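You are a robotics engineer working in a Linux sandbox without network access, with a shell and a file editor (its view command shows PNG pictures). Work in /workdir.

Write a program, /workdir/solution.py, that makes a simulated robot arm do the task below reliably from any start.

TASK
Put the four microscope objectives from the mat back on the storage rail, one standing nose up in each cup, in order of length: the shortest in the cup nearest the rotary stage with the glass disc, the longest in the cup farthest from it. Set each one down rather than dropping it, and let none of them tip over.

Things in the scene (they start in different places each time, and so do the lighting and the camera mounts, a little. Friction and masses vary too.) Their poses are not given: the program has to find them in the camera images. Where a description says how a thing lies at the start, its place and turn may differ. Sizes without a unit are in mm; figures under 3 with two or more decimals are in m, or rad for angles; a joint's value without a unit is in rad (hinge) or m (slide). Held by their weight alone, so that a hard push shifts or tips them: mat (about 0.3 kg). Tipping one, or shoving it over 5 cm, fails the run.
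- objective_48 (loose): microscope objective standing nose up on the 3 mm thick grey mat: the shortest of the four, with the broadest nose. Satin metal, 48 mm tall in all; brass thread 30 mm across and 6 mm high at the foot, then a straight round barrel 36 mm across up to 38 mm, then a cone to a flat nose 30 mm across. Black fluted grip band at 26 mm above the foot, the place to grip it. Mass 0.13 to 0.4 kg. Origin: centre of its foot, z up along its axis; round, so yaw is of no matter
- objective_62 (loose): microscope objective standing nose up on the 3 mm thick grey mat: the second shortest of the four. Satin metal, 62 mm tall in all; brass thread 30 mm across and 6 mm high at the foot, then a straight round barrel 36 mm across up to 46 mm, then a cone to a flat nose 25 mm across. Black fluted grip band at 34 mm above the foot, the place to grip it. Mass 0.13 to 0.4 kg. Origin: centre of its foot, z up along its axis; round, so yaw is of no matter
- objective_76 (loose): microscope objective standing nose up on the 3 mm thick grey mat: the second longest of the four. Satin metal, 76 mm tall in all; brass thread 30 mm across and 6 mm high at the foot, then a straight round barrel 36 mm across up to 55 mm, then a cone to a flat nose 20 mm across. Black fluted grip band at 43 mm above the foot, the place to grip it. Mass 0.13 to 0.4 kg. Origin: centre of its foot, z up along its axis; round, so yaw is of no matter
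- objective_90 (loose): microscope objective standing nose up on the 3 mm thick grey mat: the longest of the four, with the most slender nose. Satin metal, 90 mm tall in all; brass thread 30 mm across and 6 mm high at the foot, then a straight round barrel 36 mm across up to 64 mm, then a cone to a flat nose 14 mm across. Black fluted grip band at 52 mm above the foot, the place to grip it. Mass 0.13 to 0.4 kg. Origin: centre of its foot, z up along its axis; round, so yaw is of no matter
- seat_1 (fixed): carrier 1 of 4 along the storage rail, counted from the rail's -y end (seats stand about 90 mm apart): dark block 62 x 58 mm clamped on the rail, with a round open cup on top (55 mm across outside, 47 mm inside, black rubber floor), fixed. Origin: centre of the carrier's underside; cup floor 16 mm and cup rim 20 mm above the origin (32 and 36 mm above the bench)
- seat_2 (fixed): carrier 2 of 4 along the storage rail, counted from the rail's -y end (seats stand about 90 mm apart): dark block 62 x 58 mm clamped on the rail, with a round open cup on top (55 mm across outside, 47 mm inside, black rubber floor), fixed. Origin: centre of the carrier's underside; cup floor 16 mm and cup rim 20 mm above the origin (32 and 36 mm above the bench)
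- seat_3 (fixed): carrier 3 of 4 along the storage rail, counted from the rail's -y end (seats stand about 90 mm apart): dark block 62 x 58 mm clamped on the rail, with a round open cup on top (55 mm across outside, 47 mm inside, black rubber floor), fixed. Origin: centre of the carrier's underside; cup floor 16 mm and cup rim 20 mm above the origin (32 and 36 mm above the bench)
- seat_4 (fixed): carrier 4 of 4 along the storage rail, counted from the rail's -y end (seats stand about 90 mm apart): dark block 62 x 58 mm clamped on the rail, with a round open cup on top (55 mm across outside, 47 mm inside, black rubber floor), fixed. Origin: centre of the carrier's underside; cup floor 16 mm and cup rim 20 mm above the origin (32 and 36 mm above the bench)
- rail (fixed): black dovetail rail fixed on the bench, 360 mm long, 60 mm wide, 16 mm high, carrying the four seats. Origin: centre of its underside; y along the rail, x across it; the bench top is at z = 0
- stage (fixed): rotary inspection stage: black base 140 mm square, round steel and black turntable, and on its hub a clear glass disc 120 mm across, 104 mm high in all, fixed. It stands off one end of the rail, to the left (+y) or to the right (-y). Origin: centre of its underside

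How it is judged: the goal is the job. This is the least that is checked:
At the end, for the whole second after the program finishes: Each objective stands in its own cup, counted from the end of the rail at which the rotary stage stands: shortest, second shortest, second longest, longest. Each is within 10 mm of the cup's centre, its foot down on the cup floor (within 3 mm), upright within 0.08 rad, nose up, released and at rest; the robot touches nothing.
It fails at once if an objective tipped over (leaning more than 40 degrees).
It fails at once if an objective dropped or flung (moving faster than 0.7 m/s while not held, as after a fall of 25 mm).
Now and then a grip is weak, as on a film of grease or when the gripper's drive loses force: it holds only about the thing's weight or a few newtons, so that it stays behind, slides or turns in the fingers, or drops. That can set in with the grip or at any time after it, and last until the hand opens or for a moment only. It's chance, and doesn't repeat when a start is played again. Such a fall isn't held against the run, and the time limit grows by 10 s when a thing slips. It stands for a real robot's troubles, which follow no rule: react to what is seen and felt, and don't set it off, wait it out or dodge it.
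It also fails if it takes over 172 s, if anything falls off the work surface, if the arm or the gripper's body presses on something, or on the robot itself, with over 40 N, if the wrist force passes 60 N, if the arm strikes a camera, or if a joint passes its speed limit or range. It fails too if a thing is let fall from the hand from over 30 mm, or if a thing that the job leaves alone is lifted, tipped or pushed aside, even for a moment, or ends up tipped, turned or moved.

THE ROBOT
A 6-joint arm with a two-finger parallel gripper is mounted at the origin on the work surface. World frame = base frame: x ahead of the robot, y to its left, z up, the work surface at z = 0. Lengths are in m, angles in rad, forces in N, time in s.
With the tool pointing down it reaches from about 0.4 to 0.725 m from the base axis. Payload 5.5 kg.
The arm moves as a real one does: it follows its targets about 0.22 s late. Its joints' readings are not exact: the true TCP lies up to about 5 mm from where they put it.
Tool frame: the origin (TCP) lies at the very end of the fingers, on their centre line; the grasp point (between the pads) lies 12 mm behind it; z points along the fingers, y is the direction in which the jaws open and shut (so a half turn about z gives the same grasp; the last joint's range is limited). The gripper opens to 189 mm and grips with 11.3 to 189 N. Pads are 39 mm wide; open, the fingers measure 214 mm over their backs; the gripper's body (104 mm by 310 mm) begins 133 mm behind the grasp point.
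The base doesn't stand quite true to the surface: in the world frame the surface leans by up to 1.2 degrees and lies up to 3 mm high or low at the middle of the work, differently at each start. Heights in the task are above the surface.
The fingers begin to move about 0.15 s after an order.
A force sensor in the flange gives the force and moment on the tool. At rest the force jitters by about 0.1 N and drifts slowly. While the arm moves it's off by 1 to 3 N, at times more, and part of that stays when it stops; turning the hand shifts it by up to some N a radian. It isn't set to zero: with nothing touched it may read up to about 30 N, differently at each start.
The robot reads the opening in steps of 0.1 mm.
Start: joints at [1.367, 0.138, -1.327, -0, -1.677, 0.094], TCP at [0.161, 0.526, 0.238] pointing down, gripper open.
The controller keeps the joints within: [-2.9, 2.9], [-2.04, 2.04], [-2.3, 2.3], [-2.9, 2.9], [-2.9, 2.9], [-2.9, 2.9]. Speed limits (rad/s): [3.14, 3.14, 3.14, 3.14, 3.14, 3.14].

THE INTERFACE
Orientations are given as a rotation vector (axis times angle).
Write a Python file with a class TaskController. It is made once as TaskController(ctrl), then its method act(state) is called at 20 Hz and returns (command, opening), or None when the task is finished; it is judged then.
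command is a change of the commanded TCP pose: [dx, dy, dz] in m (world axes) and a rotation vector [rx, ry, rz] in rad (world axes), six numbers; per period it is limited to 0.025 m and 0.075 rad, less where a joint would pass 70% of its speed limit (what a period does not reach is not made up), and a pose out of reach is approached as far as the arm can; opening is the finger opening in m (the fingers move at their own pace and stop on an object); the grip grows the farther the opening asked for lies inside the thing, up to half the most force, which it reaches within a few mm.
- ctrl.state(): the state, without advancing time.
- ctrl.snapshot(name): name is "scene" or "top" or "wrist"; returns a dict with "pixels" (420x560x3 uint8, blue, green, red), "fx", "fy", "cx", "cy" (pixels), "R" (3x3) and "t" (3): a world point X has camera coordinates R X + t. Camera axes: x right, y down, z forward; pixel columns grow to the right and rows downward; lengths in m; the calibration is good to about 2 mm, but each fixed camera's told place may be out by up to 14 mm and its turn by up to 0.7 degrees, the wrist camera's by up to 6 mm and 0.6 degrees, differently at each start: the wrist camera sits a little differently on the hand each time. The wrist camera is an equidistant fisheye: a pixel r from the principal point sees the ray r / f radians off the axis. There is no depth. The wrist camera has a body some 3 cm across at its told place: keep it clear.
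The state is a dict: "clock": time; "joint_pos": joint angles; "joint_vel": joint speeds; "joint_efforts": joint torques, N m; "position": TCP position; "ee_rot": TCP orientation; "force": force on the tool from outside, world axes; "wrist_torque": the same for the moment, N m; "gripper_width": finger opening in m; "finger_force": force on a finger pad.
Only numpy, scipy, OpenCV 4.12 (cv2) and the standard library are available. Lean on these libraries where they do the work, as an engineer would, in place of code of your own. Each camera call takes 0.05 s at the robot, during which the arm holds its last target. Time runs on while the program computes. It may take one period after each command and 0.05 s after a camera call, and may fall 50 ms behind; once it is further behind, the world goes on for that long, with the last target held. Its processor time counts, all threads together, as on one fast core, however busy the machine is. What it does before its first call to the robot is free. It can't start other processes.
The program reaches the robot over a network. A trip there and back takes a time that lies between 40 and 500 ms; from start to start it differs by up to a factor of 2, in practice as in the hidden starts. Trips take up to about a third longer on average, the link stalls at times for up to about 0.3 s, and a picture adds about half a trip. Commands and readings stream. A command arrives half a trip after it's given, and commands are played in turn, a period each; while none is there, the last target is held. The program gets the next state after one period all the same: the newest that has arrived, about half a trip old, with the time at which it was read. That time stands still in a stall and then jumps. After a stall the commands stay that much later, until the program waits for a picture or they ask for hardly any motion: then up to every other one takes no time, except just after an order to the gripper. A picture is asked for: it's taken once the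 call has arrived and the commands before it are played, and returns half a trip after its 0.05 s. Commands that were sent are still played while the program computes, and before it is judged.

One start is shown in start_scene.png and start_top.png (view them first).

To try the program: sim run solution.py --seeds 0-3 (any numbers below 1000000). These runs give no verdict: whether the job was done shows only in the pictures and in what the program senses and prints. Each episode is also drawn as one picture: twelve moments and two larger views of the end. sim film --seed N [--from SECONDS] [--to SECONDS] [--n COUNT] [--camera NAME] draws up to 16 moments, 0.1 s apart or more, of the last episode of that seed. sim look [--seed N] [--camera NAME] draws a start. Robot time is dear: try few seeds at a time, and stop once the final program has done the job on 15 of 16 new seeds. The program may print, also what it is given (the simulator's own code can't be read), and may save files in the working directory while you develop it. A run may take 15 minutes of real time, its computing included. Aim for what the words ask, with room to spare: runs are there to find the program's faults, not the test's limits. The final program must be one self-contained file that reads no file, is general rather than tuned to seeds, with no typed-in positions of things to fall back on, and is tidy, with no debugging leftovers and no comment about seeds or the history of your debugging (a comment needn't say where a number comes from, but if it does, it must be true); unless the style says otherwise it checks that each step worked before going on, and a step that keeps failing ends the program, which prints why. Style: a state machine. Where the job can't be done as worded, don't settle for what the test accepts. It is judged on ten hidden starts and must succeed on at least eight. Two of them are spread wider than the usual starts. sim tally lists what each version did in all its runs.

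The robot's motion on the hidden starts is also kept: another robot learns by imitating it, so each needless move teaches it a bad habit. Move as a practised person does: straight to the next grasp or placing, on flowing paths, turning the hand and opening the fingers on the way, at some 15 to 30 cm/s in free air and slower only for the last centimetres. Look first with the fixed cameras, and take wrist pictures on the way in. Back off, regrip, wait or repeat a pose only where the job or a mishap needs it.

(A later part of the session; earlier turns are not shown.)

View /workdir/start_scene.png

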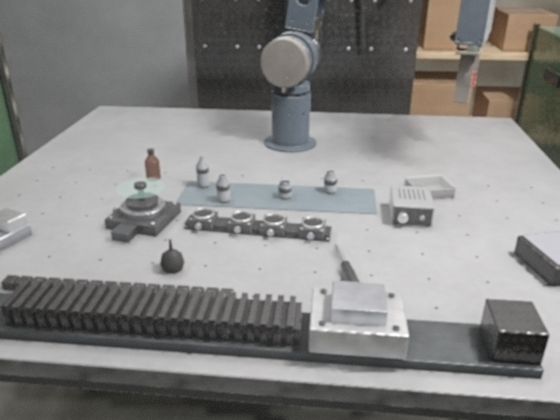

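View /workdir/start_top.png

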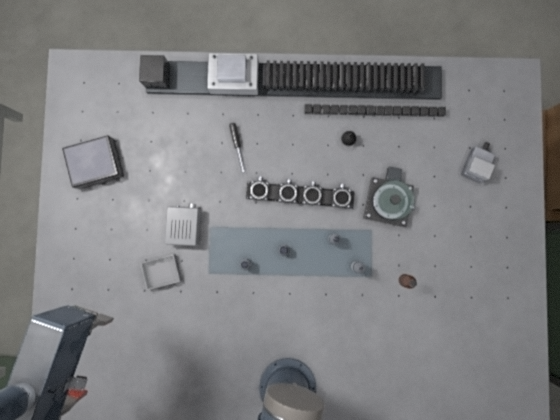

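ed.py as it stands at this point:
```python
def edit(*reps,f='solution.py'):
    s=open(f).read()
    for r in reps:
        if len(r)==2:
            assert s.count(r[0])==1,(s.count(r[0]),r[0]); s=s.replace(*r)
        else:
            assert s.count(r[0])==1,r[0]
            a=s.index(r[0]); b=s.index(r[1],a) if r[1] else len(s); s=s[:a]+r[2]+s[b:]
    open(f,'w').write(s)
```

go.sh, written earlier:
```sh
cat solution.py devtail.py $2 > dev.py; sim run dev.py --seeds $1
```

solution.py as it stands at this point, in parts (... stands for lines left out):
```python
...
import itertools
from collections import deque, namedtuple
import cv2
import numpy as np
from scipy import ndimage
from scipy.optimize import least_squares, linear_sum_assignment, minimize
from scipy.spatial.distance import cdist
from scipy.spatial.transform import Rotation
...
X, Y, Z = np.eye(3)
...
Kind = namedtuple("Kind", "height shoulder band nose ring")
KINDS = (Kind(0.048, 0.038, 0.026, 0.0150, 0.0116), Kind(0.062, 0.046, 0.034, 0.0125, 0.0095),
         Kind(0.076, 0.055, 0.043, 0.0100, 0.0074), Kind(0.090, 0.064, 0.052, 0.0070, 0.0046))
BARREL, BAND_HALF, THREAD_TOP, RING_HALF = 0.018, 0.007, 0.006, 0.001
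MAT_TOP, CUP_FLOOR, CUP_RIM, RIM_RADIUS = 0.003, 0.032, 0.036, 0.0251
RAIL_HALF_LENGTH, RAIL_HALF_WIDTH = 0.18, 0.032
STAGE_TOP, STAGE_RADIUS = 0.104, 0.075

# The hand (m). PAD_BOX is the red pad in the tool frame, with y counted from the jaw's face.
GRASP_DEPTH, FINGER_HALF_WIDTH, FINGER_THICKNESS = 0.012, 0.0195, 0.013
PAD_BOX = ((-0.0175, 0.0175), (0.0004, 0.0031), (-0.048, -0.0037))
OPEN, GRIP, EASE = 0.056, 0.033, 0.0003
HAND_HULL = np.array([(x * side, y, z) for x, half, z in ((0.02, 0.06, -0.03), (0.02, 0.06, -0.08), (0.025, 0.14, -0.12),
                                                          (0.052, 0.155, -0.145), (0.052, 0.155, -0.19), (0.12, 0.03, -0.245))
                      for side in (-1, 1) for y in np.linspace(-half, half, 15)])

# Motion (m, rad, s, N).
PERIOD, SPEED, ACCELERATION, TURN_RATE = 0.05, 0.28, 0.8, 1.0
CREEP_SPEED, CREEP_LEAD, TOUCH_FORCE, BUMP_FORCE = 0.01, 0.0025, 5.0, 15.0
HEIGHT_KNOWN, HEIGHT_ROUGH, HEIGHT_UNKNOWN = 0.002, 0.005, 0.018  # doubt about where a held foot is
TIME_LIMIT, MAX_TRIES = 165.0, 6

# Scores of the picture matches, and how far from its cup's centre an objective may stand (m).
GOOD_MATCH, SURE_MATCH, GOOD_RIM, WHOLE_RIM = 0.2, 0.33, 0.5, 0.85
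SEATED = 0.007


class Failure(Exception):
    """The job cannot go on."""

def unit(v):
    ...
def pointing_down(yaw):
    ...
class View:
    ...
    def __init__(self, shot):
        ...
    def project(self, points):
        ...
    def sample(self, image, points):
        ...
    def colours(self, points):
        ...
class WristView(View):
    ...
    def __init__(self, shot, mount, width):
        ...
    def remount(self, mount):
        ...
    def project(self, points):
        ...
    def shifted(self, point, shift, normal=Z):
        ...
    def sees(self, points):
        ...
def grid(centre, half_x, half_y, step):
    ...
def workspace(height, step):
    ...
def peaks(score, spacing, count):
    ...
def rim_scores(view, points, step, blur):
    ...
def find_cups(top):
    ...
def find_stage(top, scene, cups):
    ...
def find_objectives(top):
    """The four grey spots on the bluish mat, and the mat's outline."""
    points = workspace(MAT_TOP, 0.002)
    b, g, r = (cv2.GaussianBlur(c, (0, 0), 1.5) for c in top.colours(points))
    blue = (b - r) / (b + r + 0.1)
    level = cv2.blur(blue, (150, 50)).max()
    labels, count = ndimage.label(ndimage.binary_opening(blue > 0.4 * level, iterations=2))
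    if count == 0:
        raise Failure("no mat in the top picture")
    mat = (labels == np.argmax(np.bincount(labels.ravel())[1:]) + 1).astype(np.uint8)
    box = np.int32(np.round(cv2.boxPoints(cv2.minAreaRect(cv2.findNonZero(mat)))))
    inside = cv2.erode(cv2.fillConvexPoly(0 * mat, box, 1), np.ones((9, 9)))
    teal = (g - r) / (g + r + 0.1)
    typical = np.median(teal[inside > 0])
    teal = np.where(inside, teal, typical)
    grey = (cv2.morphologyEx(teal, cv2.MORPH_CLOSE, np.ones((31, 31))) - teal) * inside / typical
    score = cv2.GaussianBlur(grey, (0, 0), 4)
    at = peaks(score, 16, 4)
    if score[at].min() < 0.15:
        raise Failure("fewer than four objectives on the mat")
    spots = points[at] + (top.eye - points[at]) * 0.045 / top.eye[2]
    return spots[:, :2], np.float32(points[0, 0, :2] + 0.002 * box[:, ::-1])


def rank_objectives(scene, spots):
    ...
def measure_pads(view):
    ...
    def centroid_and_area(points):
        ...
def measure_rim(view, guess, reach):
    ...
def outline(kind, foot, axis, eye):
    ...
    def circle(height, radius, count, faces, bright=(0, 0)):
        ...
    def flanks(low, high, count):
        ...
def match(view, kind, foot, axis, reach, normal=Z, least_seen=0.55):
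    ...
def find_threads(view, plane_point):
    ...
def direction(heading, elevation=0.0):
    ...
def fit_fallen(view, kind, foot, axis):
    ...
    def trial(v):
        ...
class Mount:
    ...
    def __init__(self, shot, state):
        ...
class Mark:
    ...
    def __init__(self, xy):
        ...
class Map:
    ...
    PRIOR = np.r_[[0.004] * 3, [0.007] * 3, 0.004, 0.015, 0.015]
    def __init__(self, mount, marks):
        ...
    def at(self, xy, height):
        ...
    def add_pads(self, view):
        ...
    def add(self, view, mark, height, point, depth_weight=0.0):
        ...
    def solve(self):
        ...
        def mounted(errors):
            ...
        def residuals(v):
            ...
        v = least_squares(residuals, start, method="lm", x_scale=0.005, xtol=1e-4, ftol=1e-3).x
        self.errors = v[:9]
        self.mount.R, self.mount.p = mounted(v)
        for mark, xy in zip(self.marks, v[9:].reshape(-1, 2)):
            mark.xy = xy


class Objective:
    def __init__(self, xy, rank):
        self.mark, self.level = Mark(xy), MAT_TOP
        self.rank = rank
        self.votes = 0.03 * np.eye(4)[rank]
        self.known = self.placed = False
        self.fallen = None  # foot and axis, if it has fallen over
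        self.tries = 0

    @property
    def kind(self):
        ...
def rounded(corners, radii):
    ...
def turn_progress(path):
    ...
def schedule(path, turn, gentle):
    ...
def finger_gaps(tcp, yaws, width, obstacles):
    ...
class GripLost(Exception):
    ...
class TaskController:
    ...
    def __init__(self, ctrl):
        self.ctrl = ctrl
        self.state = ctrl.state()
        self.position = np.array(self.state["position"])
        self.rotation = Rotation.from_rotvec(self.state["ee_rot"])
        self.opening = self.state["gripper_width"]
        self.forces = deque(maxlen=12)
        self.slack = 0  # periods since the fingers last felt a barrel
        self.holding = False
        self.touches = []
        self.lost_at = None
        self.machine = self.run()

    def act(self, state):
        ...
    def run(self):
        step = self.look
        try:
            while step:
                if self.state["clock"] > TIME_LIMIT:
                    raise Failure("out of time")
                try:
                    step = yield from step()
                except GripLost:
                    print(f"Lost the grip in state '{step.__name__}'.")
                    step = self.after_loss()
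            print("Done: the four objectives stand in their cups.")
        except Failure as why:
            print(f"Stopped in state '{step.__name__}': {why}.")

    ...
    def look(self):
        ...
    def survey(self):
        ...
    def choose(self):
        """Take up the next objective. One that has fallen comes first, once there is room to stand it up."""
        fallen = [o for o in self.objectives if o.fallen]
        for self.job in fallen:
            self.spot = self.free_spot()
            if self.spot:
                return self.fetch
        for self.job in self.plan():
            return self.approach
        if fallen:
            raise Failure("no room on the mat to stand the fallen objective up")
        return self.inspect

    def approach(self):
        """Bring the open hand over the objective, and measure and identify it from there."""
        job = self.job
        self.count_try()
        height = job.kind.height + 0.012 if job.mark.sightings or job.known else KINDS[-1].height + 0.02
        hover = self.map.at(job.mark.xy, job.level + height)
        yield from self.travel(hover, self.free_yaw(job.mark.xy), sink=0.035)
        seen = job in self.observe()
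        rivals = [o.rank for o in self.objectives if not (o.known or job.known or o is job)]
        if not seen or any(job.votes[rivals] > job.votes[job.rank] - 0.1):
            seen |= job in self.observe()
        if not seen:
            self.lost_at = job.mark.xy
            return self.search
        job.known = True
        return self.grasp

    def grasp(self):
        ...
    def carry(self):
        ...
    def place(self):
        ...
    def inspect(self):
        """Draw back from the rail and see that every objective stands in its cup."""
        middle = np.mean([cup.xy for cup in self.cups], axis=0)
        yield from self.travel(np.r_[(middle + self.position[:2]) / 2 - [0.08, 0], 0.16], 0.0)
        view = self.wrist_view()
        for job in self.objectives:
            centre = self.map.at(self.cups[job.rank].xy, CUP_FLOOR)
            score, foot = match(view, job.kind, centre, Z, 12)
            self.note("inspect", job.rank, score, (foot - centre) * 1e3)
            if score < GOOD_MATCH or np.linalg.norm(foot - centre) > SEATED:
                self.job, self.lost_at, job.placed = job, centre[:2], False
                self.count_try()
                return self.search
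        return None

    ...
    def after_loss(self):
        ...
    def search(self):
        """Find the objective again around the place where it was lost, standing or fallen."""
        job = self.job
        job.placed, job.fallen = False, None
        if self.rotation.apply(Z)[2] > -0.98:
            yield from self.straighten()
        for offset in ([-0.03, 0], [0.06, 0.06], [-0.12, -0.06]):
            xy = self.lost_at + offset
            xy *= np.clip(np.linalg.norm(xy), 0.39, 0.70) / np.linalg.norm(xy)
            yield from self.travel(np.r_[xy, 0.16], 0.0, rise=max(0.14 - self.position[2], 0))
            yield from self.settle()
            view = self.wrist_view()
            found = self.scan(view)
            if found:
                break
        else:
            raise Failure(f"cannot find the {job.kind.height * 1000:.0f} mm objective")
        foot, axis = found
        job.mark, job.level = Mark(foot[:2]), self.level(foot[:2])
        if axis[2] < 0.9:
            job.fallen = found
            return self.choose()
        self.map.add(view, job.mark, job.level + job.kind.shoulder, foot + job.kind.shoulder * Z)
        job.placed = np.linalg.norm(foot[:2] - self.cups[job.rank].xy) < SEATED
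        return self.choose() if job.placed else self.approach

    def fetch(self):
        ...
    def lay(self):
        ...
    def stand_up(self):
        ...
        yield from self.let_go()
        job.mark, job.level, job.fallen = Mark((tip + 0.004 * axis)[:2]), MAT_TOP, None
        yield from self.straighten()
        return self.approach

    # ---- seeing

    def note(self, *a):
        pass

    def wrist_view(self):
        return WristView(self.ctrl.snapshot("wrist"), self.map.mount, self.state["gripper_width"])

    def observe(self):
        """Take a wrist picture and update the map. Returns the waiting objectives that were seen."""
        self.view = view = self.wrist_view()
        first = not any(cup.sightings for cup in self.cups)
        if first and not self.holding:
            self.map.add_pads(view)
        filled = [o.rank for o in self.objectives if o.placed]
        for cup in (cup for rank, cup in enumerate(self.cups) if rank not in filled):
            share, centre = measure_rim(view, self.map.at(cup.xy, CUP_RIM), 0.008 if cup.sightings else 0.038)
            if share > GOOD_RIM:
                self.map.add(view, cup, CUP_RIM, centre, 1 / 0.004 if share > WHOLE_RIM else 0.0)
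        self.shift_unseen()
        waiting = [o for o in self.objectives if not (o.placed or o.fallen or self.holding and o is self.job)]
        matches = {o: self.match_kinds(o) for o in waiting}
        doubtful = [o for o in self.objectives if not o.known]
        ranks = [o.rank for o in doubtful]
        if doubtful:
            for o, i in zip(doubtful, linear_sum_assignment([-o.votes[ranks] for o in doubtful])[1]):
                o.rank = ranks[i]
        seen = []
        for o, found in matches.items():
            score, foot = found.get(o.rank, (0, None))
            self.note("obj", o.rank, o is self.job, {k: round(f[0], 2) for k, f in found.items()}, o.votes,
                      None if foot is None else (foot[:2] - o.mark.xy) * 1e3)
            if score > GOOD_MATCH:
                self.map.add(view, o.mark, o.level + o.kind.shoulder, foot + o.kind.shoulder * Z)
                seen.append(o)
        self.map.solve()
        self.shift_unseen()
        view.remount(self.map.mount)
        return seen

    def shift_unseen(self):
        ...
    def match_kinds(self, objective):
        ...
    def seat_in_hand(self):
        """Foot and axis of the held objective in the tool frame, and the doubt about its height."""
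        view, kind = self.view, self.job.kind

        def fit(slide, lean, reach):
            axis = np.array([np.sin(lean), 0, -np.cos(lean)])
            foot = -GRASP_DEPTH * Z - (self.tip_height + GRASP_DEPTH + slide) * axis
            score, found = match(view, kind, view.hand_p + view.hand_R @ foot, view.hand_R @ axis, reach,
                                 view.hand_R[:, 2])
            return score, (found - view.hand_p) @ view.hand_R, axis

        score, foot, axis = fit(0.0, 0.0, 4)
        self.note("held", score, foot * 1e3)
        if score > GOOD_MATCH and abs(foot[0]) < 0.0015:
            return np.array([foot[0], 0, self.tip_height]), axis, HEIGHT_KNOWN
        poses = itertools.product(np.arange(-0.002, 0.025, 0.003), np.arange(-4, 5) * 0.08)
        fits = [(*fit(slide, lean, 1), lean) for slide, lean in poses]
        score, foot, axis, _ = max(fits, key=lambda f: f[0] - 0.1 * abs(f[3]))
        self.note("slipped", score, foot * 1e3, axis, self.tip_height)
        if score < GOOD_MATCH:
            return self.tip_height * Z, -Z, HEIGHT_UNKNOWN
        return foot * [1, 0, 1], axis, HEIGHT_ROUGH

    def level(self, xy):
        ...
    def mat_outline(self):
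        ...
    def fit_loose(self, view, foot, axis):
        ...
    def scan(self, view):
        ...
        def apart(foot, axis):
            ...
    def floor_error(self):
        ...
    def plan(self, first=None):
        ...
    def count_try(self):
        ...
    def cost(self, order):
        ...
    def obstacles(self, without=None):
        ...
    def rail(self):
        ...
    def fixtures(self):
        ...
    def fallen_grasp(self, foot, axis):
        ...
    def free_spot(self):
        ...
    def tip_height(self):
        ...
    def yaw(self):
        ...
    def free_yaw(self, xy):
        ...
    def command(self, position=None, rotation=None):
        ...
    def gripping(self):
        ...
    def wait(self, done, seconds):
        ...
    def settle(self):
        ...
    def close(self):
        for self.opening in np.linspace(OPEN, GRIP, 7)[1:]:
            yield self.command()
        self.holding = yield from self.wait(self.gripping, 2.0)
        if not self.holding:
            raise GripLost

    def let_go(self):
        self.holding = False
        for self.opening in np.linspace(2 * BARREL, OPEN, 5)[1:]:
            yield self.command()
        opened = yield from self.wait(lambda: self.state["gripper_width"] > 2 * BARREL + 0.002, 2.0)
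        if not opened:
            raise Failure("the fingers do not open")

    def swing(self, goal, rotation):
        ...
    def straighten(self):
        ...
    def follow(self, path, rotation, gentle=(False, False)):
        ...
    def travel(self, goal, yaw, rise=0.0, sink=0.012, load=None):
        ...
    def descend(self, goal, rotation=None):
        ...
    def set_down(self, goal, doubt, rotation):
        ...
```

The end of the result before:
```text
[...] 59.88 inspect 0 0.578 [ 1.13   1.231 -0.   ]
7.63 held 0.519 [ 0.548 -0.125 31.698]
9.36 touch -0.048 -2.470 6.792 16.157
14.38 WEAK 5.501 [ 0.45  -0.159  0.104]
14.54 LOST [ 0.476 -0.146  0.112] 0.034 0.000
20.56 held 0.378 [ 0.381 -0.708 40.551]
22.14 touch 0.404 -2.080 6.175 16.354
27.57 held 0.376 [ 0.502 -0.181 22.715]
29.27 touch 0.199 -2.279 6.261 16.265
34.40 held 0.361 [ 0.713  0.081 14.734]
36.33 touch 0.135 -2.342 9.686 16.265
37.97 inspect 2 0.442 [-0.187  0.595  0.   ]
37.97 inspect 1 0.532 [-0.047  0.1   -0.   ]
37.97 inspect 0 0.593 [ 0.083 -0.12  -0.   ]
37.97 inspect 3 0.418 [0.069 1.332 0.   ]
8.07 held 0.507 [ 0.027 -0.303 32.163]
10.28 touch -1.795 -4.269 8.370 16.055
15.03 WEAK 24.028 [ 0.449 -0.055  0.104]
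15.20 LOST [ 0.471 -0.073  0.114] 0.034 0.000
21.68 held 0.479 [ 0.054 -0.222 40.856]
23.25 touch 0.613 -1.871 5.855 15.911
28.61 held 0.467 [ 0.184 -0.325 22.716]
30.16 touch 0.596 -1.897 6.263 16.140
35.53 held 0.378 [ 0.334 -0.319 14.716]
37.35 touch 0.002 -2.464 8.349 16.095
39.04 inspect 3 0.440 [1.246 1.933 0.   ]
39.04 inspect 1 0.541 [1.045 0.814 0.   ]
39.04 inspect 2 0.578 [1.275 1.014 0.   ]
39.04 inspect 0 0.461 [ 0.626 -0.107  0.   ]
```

```bash
cd /workdir; cat > inj3.py <<'E'

_B2 = TaskController
class TaskController(_B2):
    k = 0
    def grasp(s):
        dz, tilt = [(.012, 0), (0, .22), (.006, -.15), (.017, .08)][s.k % 4]; s.k += 1
        job = s.job; s.note('INJECT', dz, tilt)
        rot = s.rotation * Rotation.from_rotvec(tilt * Y)
        goal = s.map.at(job.mark.xy, job.level + job.kind.band + dz) + rot.apply(GRASP_DEPTH * Z)
        yield from s.swing(goal + .05 * Z, rot)
        yield from s.descend(goal, rot)
        yield from s.close()
        s.grasp_height = s.state["position"][2] - dz
        yield from s.swing(goal + .03 * Z, rot)
        return s.carry
E
sh go.sh 22-23 inj3.py; cat data/run01[67].txt | grep -v -e 'obj . ' -e cpu -e travel
```

```text
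seed 22: ran (47.43 s, 0.59 s of it while the program computed)
  peaks (forces smoothed over 0.04 s; joint_speed as a share of its limit): {'wrist_N': 23.19, 'joint_speed': 0.37}
  printed:
    data/run017
    Done: the four objectives stand in their cups.
seed 23: ran (45.98 s, 0.61 s of it while the program computed)
  peaks (forces smoothed over 0.04 s; joint_speed as a share of its limit): {'wrist_N': 24.06, 'joint_speed': 0.43}
  printed:
    data/run016
    Done: the four objectives stand in their cups.
seed 22 drawn, picture: /workdir/pics/film_26_22.png
seed 23 drawn, picture: /workdir/pics/film_26_23.png
2 run
4.56 INJECT 0.012 0
9.19 held 0.227 [ 3.834  1.167 14.629]
9.19 slipped 0.450 [-0.179  0.049 27.629] [ 0.  0. -1.] 0.015
12.13 touch -2.073 -4.547 7.679 18.786
13.94 INJECT 0 0.220
19.07 held 0.083 [ 1.609  0.278 23.114]
19.07 slipped 0.470 [-8.066 -0.159 20.165] [ 0.238  0.    -0.971] 0.023
21.95 touch 0.761 -1.654 7.252 16.214
24.16 INJECT 0.006 -0.150
29.34 held 0.176 [ 1.014  0.019 31.876]
29.34 slipped 0.466 [ 7.648 -0.013 38.226] [-0.159  0.    -0.987] 0.032
32.77 touch -2.023 -4.475 6.901 17.404
34.83 INJECT 0.017 0.080
39.16 held -0.069 [ 1.731  3.169 40.82 ]
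39.16 slipped 0.456 [-6.535 -0.415 59.591] [ 0.08   0.    -0.997] 0.041
42.73 touch -3.318 -5.793 7.613 19.489
44.23 inspect 2 0.641 [ 0.176  0.197 -0.   ]
44.23 inspect 3 0.454 [ 1.472  0.578 -0.   ]
44.23 inspect 0 0.443 [ 0.371 -1.12   0.   ]
44.23 inspect 1 0.546 [ 1.458 -0.123 -0.   ]
4.03 INJECT 0.012 0
8.67 held 0.275 [ 4.139  0.187 23.831]
8.67 slipped 0.540 [-0.934 -0.031 36.831] [ 0.  0. -1.] 0.024
11.81 touch -2.291 -4.583 5.029 18.154
13.91 INJECT 0 0.220
19.75 held 0.107 [ 1.16  -0.083 41.219]
19.75 slipped 0.454 [-12.281  -0.42   37.751] [ 0.238  0.    -0.971] 0.041
22.74 touch 0.157 -2.160 5.041 16.207
24.94 INJECT 0.006 -0.150
29.98 held 0.276 [ 2.985  0.722 14.938]
29.98 slipped 0.456 [ 5.3   -0.053 21.505] [-0.159  0.    -0.987] 0.015
33.61 touch -2.705 -5.156 7.832 17.350
35.72 INJECT 0.017 0.080
40.74 held -0.034 [ 4.13   1.012 31.833]
40.74 slipped 0.605 [-5.736 -0.133 50.632] [ 0.08   0.    -0.997] 0.032
44.18 touch -3.059 -5.535 7.947 18.519
45.69 inspect 3 0.416 [ 1.552 -0.57   0.   ]
45.69 inspect 2 0.520 [0.896 0.047 0.   ]
45.69 inspect 1 0.564 [ 0.967  0.366 -0.   ]
45.69 inspect 0 0.534 [0.43  1.367 0.   ]
```

```bash
cd /workdir; cp solution.py solution_instrumented.py; python3 - <<'E'
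import re
from ed import edit
edit(("    def note(self, *a):\n        pass\n\n",""),
('''            self.note("obj", o.rank, o is self.job, {k: round(f[0], 2) for k, f in found.items()}, o.votes,
                      None if foot is None else (foot[:2] - o.mark.xy) * 1e3)
''',""))
s=open('solution.py').read(); s=re.sub(r'(?m)^ +self\.note\(.*\n','',s); open('solution.py','w').write(s)
edit(("        for self.job in fallen:","        if fallen:",'''        for job in fallen:
            self.job = job
            self.spot = self.free_spot()
            if self.spot:
                return self.fetch
        order = self.plan()
        if order:
            self.job = order[0]
            return self.approach
'''),
("        for self.opening in np.linspace(OPEN, GRIP, 7)[1:]:\n","        for opening in np.linspace(OPEN, GRIP, 7)[1:]:\n            self.opening = opening\n"),
("        for self.opening in np.linspace(2 * BARREL, OPEN, 5)[1:]:\n","        for opening in np.linspace(2 * BARREL, OPEN, 5)[1:]:\n            self.opening = opening\n"),
("GOOD_MATCH, SURE_MATCH, GOOD_RIM, WHOLE_RIM = 0.2, 0.33, 0.5, 0.85","GOOD_MATCH, HELD_MATCH, SURE_MATCH = 0.2, 0.27, 0.33\nGOOD_RIM, WHOLE_RIM = 0.5, 0.85"),
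("if score > GOOD_MATCH and abs(foot[0])","if score > HELD_MATCH and abs(foot[0])"),
("        view = self.wrist_view()\n        for job in self.objectives:","        view = self.wrist_view()\n        offsets = []\n        for job in self.objectives:"),
("            if score < GOOD_MATCH or np.linalg.norm(foot - centre) > SEATED:","            offsets.append(np.linalg.norm(foot - centre))\n            if score < GOOD_MATCH or offsets[-1] > SEATED:"),
("                return self.search\n        return None","                return self.search\n        print(f\"Done: the four objectives stand in their cups, at most {max(offsets) * 1000:.1f} mm off centre.\")\n        return None"),
("            print(\"Done: the four objectives stand in their cups.\")\n",""),
("        self.touches = []\n        self.lost_at = None\n","        self.touches = []  # per set-down: where from, into which cup, and how much higher the hand stood\n        self.job = self.lost_at = self.spot = self.grasp_height = self.view = None\n"),
("HAND_HULL = ","# Points on the fingers, their slides, the gripper's body and the camera, in the tool frame.\nHAND_HULL = "),
('"""The four grey spots on the bluish mat, and the mat\'s outline."""','"""The four grey spots on the blue-green mat, and the mat\'s outline."""'),
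("class Objective:\n",'class Objective:\n    """rank indexes KINDS and the cups; votes gathers the evidence for each rank until the objective is known."""\n\n'),
)
E
sed -n '/^# -* the job/,$p' solution.py; awk 'length>120{print FILENAME": "FNR": "length}' solution.py; wc -l solution.py
```

```text
# ---------------------------------------------------------------- the job

class GripLost(Exception):
    """The objective is no longer between the fingers."""


class TaskController:
    """Each state is a generator that yields one command per period and returns the next state."""

    def __init__(self, ctrl):
        self.ctrl = ctrl
        self.state = ctrl.state()
        self.position = np.array(self.state["position"])
        self.rotation = Rotation.from_rotvec(self.state["ee_rot"])
        self.opening = self.state["gripper_width"]
        self.forces = deque(maxlen=12)
        self.slack = 0  # periods since the fingers last felt a barrel
        self.holding = False
        self.touches = []  # per set-down: where from, into which cup, and how much higher the hand stood
        self.job = self.lost_at = self.spot = self.grasp_height = self.view = None
        self.machine = self.run()

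    def act(self, state):
        self.state = state
        self.forces.append(state["force"][2])
        self.slack = 0 if self.gripping() else self.slack + 1
        return next(self.machine, None)

    def run(self):
        step = self.look
        try:
            while step:
                if self.state["clock"] > TIME_LIMIT:
                    raise Failure("out of time")
                try:
                    step = yield from step()
                except GripLost:
                    print(f"Lost the grip in state '{step.__name__}'.")
                    step = self.after_loss()
        except Failure as why:
            print(f"Stopped in state '{step.__name__}': {why}.")

    # ---- states

    def look(self):
        """Read the layout from the fixed cameras and find the wrist camera's mount from the finger pads."""
        for tries_left in (2, 1, 0):
            top, scene = (View(self.ctrl.snapshot(name)) for name in ("top", "scene"))
            try:
                cups = find_cups(top)
                self.stage = find_stage(top, scene, cups)
                spots, self.mat = find_objectives(top)
                break
            except Failure:
                if not tries_left:
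                    raise
            yield self.command()
        if np.linalg.norm(cups[3] - self.stage) < np.linalg.norm(cups[0] - self.stage):
            cups = cups[::-1]
        self.cups = [Mark(xy) for xy in cups]
        self.objectives = [Objective(xy, rank) for xy, rank in zip(spots, rank_objectives(scene, spots))]
        shot = self.ctrl.snapshot("wrist")
        self.first_marks = self.cups + [o.mark for o in self.objectives]
        self.map = Map(Mount(shot, self.state), self.first_marks)
        self.map.add_pads(WristView(shot, self.map.mount, self.opening))
        self.map.solve()
        return self.survey

    def survey(self):
        """Swing in towards the first objective and take a wrist picture of mat and rail on the way."""
        self.job = self.plan()[0]
        goal = self.job.mark.xy
        stop = np.r_[goal + 0.11 * unit(self.position[:2] - goal), 0.17]
        stop[:2] *= max(1, 0.43 / np.linalg.norm(stop[:2]))
        via = (self.position + stop) / 2
        via[:2] *= max(1, 0.47 / np.linalg.norm(via[:2]))
        self.opening = OPEN
        path = rounded([self.position, via, stop], [(1, 1)])
        yield from self.follow(path, pointing_down(0.5 * self.free_yaw(goal)))
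        self.observe()
        if not self.job.mark.sightings or self.cost(self.plan(first=self.job)) > self.cost(self.plan()) + 0.3:
            self.job = self.plan()[0]
        return self.approach

    def choose(self):
        """Take up the next objective. One that has fallen comes first, once there is room to stand it up."""
        fallen = [o for o in self.objectives if o.fallen]
        for job in fallen:
            self.job = job
            self.spot = self.free_spot()
            if self.spot:
                return self.fetch
        order = self.plan()
        if order:
            self.job = order[0]
            return self.approach
        if fallen:
            raise Failure("no room on the mat to stand the fallen objective up")
        return self.inspect

    def approach(self):
        """Bring the open hand over the objective, and measure and identify it from there."""
        job = self.job
        self.count_try()
        height = job.kind.height + 0.012 if job.mark.sightings or job.known else KINDS[-1].height + 0.02
        hover = self.map.at(job.mark.xy, job.level + height)
        yield from self.travel(hover, self.free_yaw(job.mark.xy), sink=0.035)
        seen = job in self.observe()
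        rivals = [o.rank for o in self.objectives if not (o.known or job.known or o is job)]
        if not seen or any(job.votes[rivals] > job.votes[job.rank] - 0.1):
            seen |= job in self.observe()
        if not seen:
            self.lost_at = job.mark.xy
            return self.search
        job.known = True
        return self.grasp

    def grasp(self):
        """Come down around the objective and close on its grip band."""
        job = self.job
        yield from self.descend(self.map.at(job.mark.xy, job.level + job.kind.band - GRASP_DEPTH))
        yield from self.close()
        self.grasp_height = self.state["position"][2]
        return self.carry

    def carry(self):
        """Lift the objective, straight up until the fingers would clear it had it stayed, and bring it over its cup."""
        cup = self.cups[self.job.rank]
        hover = self.map.at(cup.xy, CUP_RIM + 0.017 + self.tip_height)
        rise = self.job.kind.height - self.tip_height
        yield from self.travel(hover, self.free_yaw(cup.xy), rise, load=(self.tip_height, BARREL))
        return self.place

    def place(self):
        """See where the cup is and how the objective sits in the hand, then lower it until it touches."""
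        job, cup = self.job, self.cups[self.job.rank]
        for _ in range(3):
            self.observe()
            foot, axis, doubt = self.seat_in_hand()
            if any(mark.sightings for mark in self.cups) and doubt < HEIGHT_UNKNOWN:
                break
            yield from self.settle()
        if not any(mark.sightings for mark in self.cups):
            raise Failure("the wrist camera does not see the cups")
        rotation = Rotation.align_vectors([Z], [self.rotation.apply(axis)])[0] * self.rotation
        goal = self.map.at(cup.xy, CUP_FLOOR + self.floor_error()) - rotation.apply(foot)
        felt = yield from self.set_down(goal, doubt, rotation)
        if felt and doubt == HEIGHT_KNOWN:
            self.touches.append((job.mark, job.level, cup, self.position[2] - self.grasp_height))
        yield from self.let_go()
        job.mark, job.level, job.placed = Mark(cup.xy), CUP_FLOOR, True
        return self.choose()

    def inspect(self):
        """Draw back from the rail and see that every objective stands in its cup."""
        middle = np.mean([cup.xy for cup in self.cups], axis=0)
        yield from self.travel(np.r_[(middle + self.position[:2]) / 2 - [0.08, 0], 0.16], 0.0)
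        view = self.wrist_view()
        offsets = []
        for job in self.objectives:
            centre = self.map.at(self.cups[job.rank].xy, CUP_FLOOR)
            score, foot = match(view, job.kind, centre, Z, 12)
            offsets.append(np.linalg.norm(foot - centre))
            if score < GOOD_MATCH or offsets[-1] > SEATED:
                self.job, self.lost_at, job.placed = job, centre[:2], False
                self.count_try()
                return self.search
        print(f"Done: the four objectives stand in their cups, at most {max(offsets) * 1000:.1f} mm off centre.")
        return None

    # ---- states that follow a mishap

    def after_loss(self):
        """Go straight back for an objective that stayed behind; look for one that was lost on the way."""
        job = self.job
        self.lost_at, self.opening = np.array(self.state["position"][:2]), OPEN
        if job.fallen or np.linalg.norm(self.lost_at - job.mark.xy) > 0.015:
            return self.search
        job.mark = Mark(job.mark.xy)
        return self.approach

    def search(self):
        """Find the objective again around the place where it was lost, standing or fallen."""
        job = self.job
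        job.placed, job.fallen = False, None
        if self.rotation.apply(Z)[2] > -0.98:
            yield from self.straighten()
        for offset in ([-0.03, 0], [0.06, 0.06], [-0.12, -0.06]):
            xy = self.lost_at + offset
            xy *= np.clip(np.linalg.norm(xy), 0.39, 0.70) / np.linalg.norm(xy)
            yield from self.travel(np.r_[xy, 0.16], 0.0, rise=max(0.14 - self.position[2], 0))
            yield from self.settle()
            view = self.wrist_view()
            found = self.scan(view)
            if found:
                break
        else:
            raise Failure(f"cannot find the {job.kind.height * 1000:.0f} mm objective")
        foot, axis = found
        job.mark, job.level = Mark(foot[:2]), self.level(foot[:2])
        if axis[2] < 0.9:
            job.fallen = found
            return self.choose()
        self.map.add(view, job.mark, job.level + job.kind.shoulder, foot + job.kind.shoulder * Z)
        job.placed = np.linalg.norm(foot[:2] - self.cups[job.rank].xy) < SEATED
        return self.choose() if job.placed else self.approach

    def fetch(self):
        """Take the fallen objective from above, across its barrel."""
        job = self.job
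        self.count_try()
        foot, axis = job.fallen
        tip, yaw = self.fallen_grasp(foot, axis)
        yield from self.travel(tip + 0.06 * Z, yaw, sink=0.03)
        yield from self.settle()
        view = self.wrist_view()
        axes = Rotation.from_euler("z", np.linspace(-0.15, 0.15, 7)[:, None]).apply(axis)
        score, foot, axis = max(((*match(view, job.kind, foot, a, 16), a) for a in axes), key=lambda fit: fit[0])
        if score < GOOD_MATCH:
            self.lost_at = tip[:2]
            return self.search
        tip, yaw = self.fallen_grasp(foot, axis)
        yield from self.descend(tip, pointing_down(yaw))
        yield from self.close()
        job.fallen = foot, axis
        return self.lay

    def lay(self):
        """Lay it on the free spot, pointing across the arm's reach, so that the hand can lean along it."""
        job, (xy, heading) = self.job, self.spot
        foot, axis = job.fallen
        foot, axis = self.rotation.inv().apply([foot - self.position, axis])
        yaw = min((heading - np.pi, heading), key=lambda yaw: abs(yaw - self.yaw()))
        yield from self.travel(self.map.at(xy, 0.06), yaw, rise=0.03, load=(0.02, 0.07))
        leaning = self.rotation.apply(axis)
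        level = unit(leaning * [1, 1, 0])
        rotation = Rotation.align_vectors([level], [leaning])[0] * self.rotation
        goal = self.map.at(xy, MAT_TOP + BARREL - rotation.apply(foot)[2])
        yield from self.set_down(goal, HEIGHT_ROUGH, rotation)
        yield from self.let_go()
        foot = self.position + rotation.apply(foot)
        job.fallen = self.map.at(foot[:2], MAT_TOP + BARREL), level
        return self.stand_up

    def stand_up(self):
        """Grip it with the hand leaning 45 degrees towards its nose, swing through a right angle and set it down."""
        job = self.job
        foot, axis = job.fallen
        along = max(0.022, job.kind.band - GRASP_DEPTH)
        tip = foot + along * axis + 0.003 * Z
        raise_nose = np.cross(axis, Z)
        leaning = Rotation.from_rotvec(-np.pi / 4 * raise_nose) * pointing_down(self.yaw())
        yield from self.swing(tip + 0.035 * Z, leaning)
        yield from self.descend(tip)
        yield from self.close()
        upright = Rotation.from_rotvec(np.pi / 2 * raise_nose) * leaning
        yield from self.swing(tip + 0.03 * Z, leaning)
        yield from self.swing(tip + (along + 0.015) * Z, upright)
        yield from self.set_down(self.map.at(tip[:2], MAT_TOP + along), HEIGHT_ROUGH, upright)
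        yield from self.let_go()
        job.mark, job.level, job.fallen = Mark((tip + 0.004 * axis)[:2]), MAT_TOP, None
        yield from self.straighten()
        return self.approach

    # ---- seeing

    def wrist_view(self):
        return WristView(self.ctrl.snapshot("wrist"), self.map.mount, self.state["gripper_width"])

    def observe(self):
        """Take a wrist picture and update the map. Returns the waiting objectives that were seen."""
        self.view = view = self.wrist_view()
        first = not any(cup.sightings for cup in self.cups)
        if first and not self.holding:
            self.map.add_pads(view)
        filled = [o.rank for o in self.objectives if o.placed]
        for cup in (cup for rank, cup in enumerate(self.cups) if rank not in filled):
            share, centre = measure_rim(view, self.map.at(cup.xy, CUP_RIM), 0.008 if cup.sightings else 0.038)
            if share > GOOD_RIM:
                self.map.add(view, cup, CUP_RIM, centre, 1 / 0.004 if share > WHOLE_RIM else 0.0)
        self.shift_unseen()
        waiting = [o for o in self.objectives if not (o.placed or o.fallen or self.holding and o is self.job)]
        matches = {o: self.match_kinds(o) for o in waiting}
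        doubtful = [o for o in self.objectives if not o.known]
        ranks = [o.rank for o in doubtful]
        if doubtful:
            for o, i in zip(doubtful, linear_sum_assignment([-o.votes[ranks] for o in doubtful])[1]):
                o.rank = ranks[i]
        seen = []
        for o, found in matches.items():
            score, foot = found.get(o.rank, (0, None))
            if score > GOOD_MATCH:
                self.map.add(view, o.mark, o.level + o.kind.shoulder, foot + o.kind.shoulder * Z)
                seen.append(o)
        self.map.solve()
        self.shift_unseen()
        view.remount(self.map.mount)
        return seen

    def shift_unseen(self):
        """Correct the marks that only the top camera has seen by its error at the others, best those of their own sort."""
        standing = [o.mark for o in self.objectives if not o.known]
        for marks in (self.cups, standing):
            seen = [mark for mark in marks if mark.sightings] or [mark for mark in self.first_marks if mark.sightings]
            for mark in marks:
                if seen and not mark.sightings:
                    mark.xy = mark.rough + np.mean([other.xy - other.rough for other in seen], axis=0)

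    def match_kinds(self, objective):
        """Match every kind that the objective may still be, and count the scores as votes."""
        ranks = [objective.rank] if objective.known else [o.rank for o in self.objectives if not o.known]
        foot = self.map.at(objective.mark.xy, objective.level)
        reach = 14 if objective.mark.sightings else 26
        found = {}
        for rank in ranks:
            found[rank] = match(self.view, KINDS[rank], foot, Z, reach)
            if np.linalg.norm(found[rank][1] - foot) > 0.008:
                found[rank] = match(self.view, KINDS[rank], found[rank][1], Z, 2)
< truncated lines 319-351 >
...utline(self):
        return np.float32(self.mat + np.mean([cup.xy - cup.rough for cup in self.cups], axis=0))

    def fit_loose(self, view, foot, axis):
        """Score, foot and axis of the fallen objective; it is taken to lie flat where the fit says nearly so."""
        kind = self.job.kind
        score, foot, axis = fit_fallen(view, kind, foot, axis)
        middle = foot + kind.band * axis
        flat = self.map.at(middle[:2], self.level(middle[:2]) + BARREL)
        if abs(axis[2]) < 0.15 and middle[2] < flat[2] + 0.012 or middle[2] < flat[2]:
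            axis = unit(axis * [1, 1, 0])
            foot = match(view, kind, flat - kind.band * axis, axis, 5)[1]
        return score, foot, axis

    def scan(self, view):
        """Best match of the objective, standing near where it was lost or lying by a brass spot: foot and axis, or None."""
        kind, others, fits = self.job.kind, self.obstacles(self.job)[:, :2], []

        def apart(foot, axis):
            return np.linalg.norm(others - (foot + kind.band * axis)[:2], axis=1).min() > 0.028

        patches = grid(np.r_[self.lost_at, 0], 0.15, 0.15, 0.05).reshape(-1, 3)[:, :2]
        for xy in sorted(patches, key=lambda xy: np.linalg.norm(xy - self.lost_at)):
            for reach in (28, 12, 3):
                score, foot = match(view, kind, self.map.at(xy, self.level(xy)), Z, reach, least_seen=0.8)
                xy = foot[:2]
            if score > SURE_MATCH + 0.1 and apart(foot, Z):
                return foot, Z
            fits.append((score, foot, Z))
        for foot in find_threads(view, self.map.at(self.lost_at, BARREL + 0.01)):
            axes = map(direction, np.arange(36) * 2 * np.pi / 36)
            tried = [(*match(view, kind, foot - 0.01 * Z, axis, 12, least_seen=0.8), axis) for axis in axes]
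            fits.append(self.fit_loose(view, *max(tried, key=lambda fit: fit[0])[1:]))
        fits = [fit for fit in fits if fit[0] > SURE_MATCH and apart(*fit[1:])]
        return max(fits, key=lambda fit: fit[0])[1:] if fits else None

    def floor_error(self):
        """How much higher than on the map the cup floors were felt to be so far."""
        errors = [rise - (self.map.at(cup.xy, CUP_FLOOR) - self.map.at(mark.xy, level))[2]
                  for mark, level, cup, rise in self.touches]
        return np.median(errors) if errors else -0.001

    # ---- planning

    def plan(self, first=None):
        """The cheapest order in which to move the waiting objectives."""
        orders = itertools.permutations([o for o in self.objectives if not (o.placed or o.fallen)])
        return min((order for order in orders if first in (None, *order[:1])), key=self.cost)

    def count_try(self):
        self.job.tries += 1
        if self.job.tries > MAX_TRIES:
            raise Failure(f"could not put the {self.job.kind.height * 1000:.0f} mm objective away in {MAX_TRIES} tries")

    def cost(self, order):
        """Length of the empty travel, plus a penalty for each objective that must be lifted over another."""
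        where = {o: o.mark.xy for o in self.objectives}
        hand, total = self.position[:2], 0.0
        for job in order:
            start, end = where.pop(job), self.cups[job.rank].xy
            others = np.array(list(where.values())) - start
            share = np.clip(others @ (end - start) / ((end - start) @ (end - start) + 1e-9), 0, 1)
            gaps = np.linalg.norm(others - np.outer(share, end - start), axis=1)
            total += np.linalg.norm(start - hand) + 0.3 * np.interp(gaps, [0.05, 0.07], [1, 0]).sum()
            hand = where[job] = end
        return total

    def obstacles(self, without=None):
        """The objectives as upright cylinders to keep clear of: rows of x, y, top and radius."""
        rows = []
        for o in (o for o in self.objectives if o is not without):
            if o.fallen:
                foot, axis = o.fallen
                rows += [np.r_[foot + s * axis + BARREL * Z, BARREL + 0.004] for s in np.arange(0.01, o.kind.height, 0.02)]
            elif o.mark.sightings or o.known:
                rows.append(np.r_[self.map.at(o.mark.xy, o.level + o.kind.height), BARREL])
            else:
                rows.append(np.r_[self.map.at(o.mark.xy, o.level + KINDS[-1].height), BARREL + 0.01])
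        return np.array(rows)

    def rail(self):
        """Points along the rail's centre line."""
        cups = np.array([cup.xy for cup in self.cups])
        return cups.mean(axis=0) + np.outer(np.linspace(-1, 1, 21) * (RAIL_HALF_LENGTH - 0.02), unit(cups[3] - cups[0]))

    def fixtures(self):
        things = [(xy, CUP_RIM, RAIL_HALF_WIDTH) for xy in self.rail()] + [(self.stage, STAGE_TOP, STAGE_RADIUS)]
        return np.array([np.r_[self.map.at(xy, top), radius] for xy, top, radius in things])

    def fallen_grasp(self, foot, axis):
        """Place of the finger tips and turn of the hand that take the fallen objective with the most room."""
        yaw = (np.arctan2(axis[1], axis[0]) + np.pi / 2) % np.pi - np.pi / 2
        yaw = min((yaw - np.pi, yaw, yaw + np.pi), key=lambda y: abs(y) + 0.2 * abs(y - self.yaw()))
        along = np.arange(0.006, self.job.kind.shoulder - 0.004, 0.003)
        tips = foot + np.outer(along, axis) - 0.009 * Z
        tips[:, 2] = np.maximum(tips[:, 2], self.map.at(foot[:2], 0.009 + FINGER_HALF_WIDTH * abs(axis[2]))[2])
        things = np.vstack([self.obstacles(self.job), self.fixtures()])
        gaps = finger_gaps(tips, np.full(len(tips), yaw), OPEN, things)
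        gaps = np.where(things[:, 2] > tips[:, 2:] - 0.003, gaps, 1).min(axis=1)
        if gaps.max() < 0.002:
            raise Failure("the fallen objective lies where the fingers cannot get around it")
        return tips[np.argmax(np.minimum(gaps, 0.015) - 0.1 * np.abs(along - 0.4 * self.job.kind.height))], yaw

    def free_spot(self):
        """A place near the middle of the mat, and a heading, where the hand can lean both ways; None if there is none."""
        things = np.vstack([self.obstacles(self.job), self.fixtures()])
        leaning = np.vstack([Rotation.from_euler("xy", [np.pi, lean]).apply(HAND_HULL) for lean in (-np.pi / 4, np.pi / 4)])
        hull = np.vstack([leaning, grid(np.zeros(3), 0.06, 0.04, 0.02).reshape(-1, 3)])
        best, spot = 0.012, None
        for place in grid(self.map.at(self.mat_outline().mean(axis=0), 0.02), 0.045, 0.06, 0.015).reshape(-1, 3):
            for turn in (-0.3, 0.0, 0.3) if np.linalg.norm(place[:2]) > 0.395 else ():
                heading = np.arctan2(place[1], place[0]) + np.pi / 2 + turn
                points = place + Rotation.from_euler("z", heading).apply(hull)
                beside = cdist(points[:, :2], things[:, :2]) - things[:, 3]
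                room = min(np.maximum(beside, points[:, 2:] - things[:, 2]).min(), 0.04)
                room -= 0.01 * abs(turn) + 0.02 * abs(place[1] - self.mat[:, 1].mean())
                if room > best:
                    best, spot = room, (place[:2], heading)
        return spot

    @property
    def tip_height(self):
        """How far above the held objective's foot the finger tips took hold."""
        return self.grasp_height - self.map.at(self.job.mark.xy, self.job.level)[2]

    def yaw(self):
        side = self.rotation.apply(Y)
        return np.arctan2(side[0], -side[1])

    def free_yaw(self, xy):
        """A turn of the hand at xy that keeps the open fingers away from the neighbours, and turns little."""
        yaws = np.linspace(-np.pi / 2, np.pi / 2, 37)
        gaps = finger_gaps(np.tile(xy, (len(yaws), 1)), yaws, OPEN, self.obstacles(self.job)).min(axis=1)
        return yaws[np.argmin(200 * np.maximum(0.02 - gaps, 0) + 0.5 * np.abs(yaws - self.yaw()) + 0.6 * np.abs(yaws))]

    # ---- moving

    def command(self, position=None, rotation=None):
        """One period's command, which brings the commanded pose to the given one."""
        if self.holding and self.slack >= 3:
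            self.holding = False
            raise GripLost
        position = self.position if position is None else position
        rotation = self.rotation if rotation is None else rotation
        change = np.r_[position - self.position, (rotation * self.rotation.inv()).as_rotvec()]
        self.position, self.rotation = position, rotation
        return change, float(self.opening)

    def gripping(self):
        return abs(self.state["gripper_width"] - 2 * BARREL) < 0.002 and self.state["finger_force"] > 0.5

    def wait(self, done, seconds):
        for _ in range(round(seconds / PERIOD)):
            if done():
                return True
            yield self.command()
        return False

    def settle(self):
        """Wait until the arm has caught up with its commands."""
        arrived = yield from self.wait(lambda: np.linalg.norm(self.state["position"] - self.position) < 0.002
                                       and np.abs(self.state["joint_vel"]).max() < 0.02, 3.0)
        if not arrived:
            raise Failure("the arm does not reach its goal")

    def close(self):
        for opening in np.linspace(OPEN, GRIP, 7)[1:]:
            self.opening = opening
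            yield self.command()
        self.holding = yield from self.wait(self.gripping, 2.0)
        if not self.holding:
            raise GripLost

    def let_go(self):
        self.holding = False
        for opening in np.linspace(2 * BARREL, OPEN, 5)[1:]:
            self.opening = opening
            yield self.command()
        opened = yield from self.wait(lambda: self.state["gripper_width"] > 2 * BARREL + 0.002, 2.0)
        if not opened:
            raise Failure("the fingers do not open")

    def swing(self, goal, rotation):
        """Move straight to goal while turning far, and come to rest."""
        position, start = self.position, self.rotation
        turn = (rotation * start.inv()).as_rotvec()
        seconds = 0.4 + max(np.linalg.norm(turn) / 0.7, np.linalg.norm(goal - position) / 0.15)
        for u in np.linspace(0, 1, round(seconds / PERIOD) + 1)[1:]:
            share = u * u * (3 - 2 * u)
            yield self.command(position + (goal - position) * (1 - (1 - share) ** 3),
                               Rotation.from_rotvec(share * turn) * start)
        if np.linalg.norm(turn) > 0.1:
            yield from self.settle()

    def straighten(self):
        """Rise clear of the objective and point the leaning hand down again."""
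        above = self.map.at(self.position[:2], MAT_TOP + self.job.kind.height + 0.047)
        yield from self.swing(above, pointing_down(self.yaw()))

    def follow(self, path, rotation, gentle=(False, False)):
        """Move along path while turning to rotation; gentle asks for a slow start and a slow end."""
        start = self.rotation
        turn = (rotation * start.inv()).as_rotvec()
        progress = turn_progress(path)
        table = np.c_[path, progress]
        for i in schedule(path, progress * np.linalg.norm(turn), gentle):
            *position, share = (np.interp(i, np.arange(len(path)), column) for column in table.T)
            yield self.command(np.array(position), Rotation.from_rotvec(share * turn) * start)

    def travel(self, goal, yaw, rise=0.0, sink=0.012, load=None):
        """Move to goal on the lowest, straightest arch that clears everything; it starts up by rise, ends down by sink.

        load is how far the held objective hangs below the finger tips, and how far it reaches around them.
        """
        start = self.position
        things = np.vstack([self.obstacles(self.job if load else None), self.fixtures()])
        across = np.cross(Z, unit(goal - start + 1e-9))
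        lowest = max(start[2] + rise + 0.015 * (rise > 0), goal[2] + sink)
        arches = itertools.product(np.arange(0, 0.2, 0.008), (0, -0.04, 0.04, -0.08, 0.08, -0.12, 0.12) if load else (0,))
        for extra, bow in sorted(arches, key=lambda arch: arch[0] + 0.3 * abs(arch[1])):
            first = np.r_[start[:2], lowest + extra]
            last = np.r_[goal[:2], max(first[2] - 0.03, goal[2] + sink)]
            via = [(first + last) / 2 + bow * across] if bow else []
            radii = [(min(0.04, first[2] - start[2] - rise), 0.05), *[(1, 1)] * len(via), (0.06, 0.04)]
            path = rounded([start, first, *via, last, goal], radii)
            yaws = self.yaw() + (yaw - self.yaw()) * turn_progress(path)
            points = path[::4]
            gaps = finger_gaps(points, yaws[::4], self.opening, things)
            near = gaps < np.clip(gaps[0] - 0.004, 0.004, 0.016)
            blocked = near & (points[:, 2:] < things[:, 2] + 0.012)
            if load:
                near = cdist(points[:, :2], things[:, :2]) < things[:, 3] + load[1] + 0.015
                blocked |= near & (points[:, 2:] - load[0] < things[:, 2] + 0.015)
            on_the_way = cdist(points[:, :2], [start[:2], goal[:2]]).min(axis=1) > 0.003
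            if not blocked[on_the_way].any() and (bow == 0 or np.linalg.norm(points[:, :2], axis=1).min() > 0.38):
                break
        else:
            raise Failure("no clear path")
        yield from self.follow(path, pointing_down(yaw), (self.holding, False))

    def descend(self, goal, rotation=None):
        """Come down on goal, making the sideways correction in the first part of the way."""
        above = np.r_[goal[:2], goal[2] + 0.65 * (self.position[2] - goal[2])]
        path = rounded([self.position, above, goal], [(0.02, 0.01)])
        yield from self.follow(path, self.rotation if rotation is None else rotation, (False, True))

    def set_down(self, goal, doubt, rotation):
        """Lower the objective to within doubt of goal, then creep on until the wrist feels it touch.

        The grip is eased and the command leads the arm by little, both of which bound the force.
        """
        expected, hanging = goal[2], np.median(self.forces)
        if self.state["finger_force"] > 50:
            self.opening = self.state["gripper_width"] + EASE
        yield from self.descend(goal + doubt * Z, rotation)
        deadline = self.state["clock"] + 10.0
        while self.state["clock"] < deadline:
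            height, push = self.state["position"][2], self.state["force"][2] - hanging
            if push > (TOUCH_FORCE if height < expected + doubt + 0.003 else BUMP_FORCE):
                yield self.command(np.r_[self.position[:2], height])
                return True
            if height < expected - 0.008:
                break
            lowest = min(height - CREEP_LEAD, expected + doubt - CREEP_LEAD, self.position[2])
            yield self.command(np.r_[self.position[:2], max(self.position[2] - CREEP_SPEED * PERIOD, lowest)])
        return False
solution.py: 34: 121
solution.py: 35: 126
solution.py: 354: 124
solution.py: 809: 123
solution.py: 874: 124
solution.py: 932: 123
solution.py: 963: 122
solution.py: 965: 124
solution.py: 1077: 122
1124 solution.py
```

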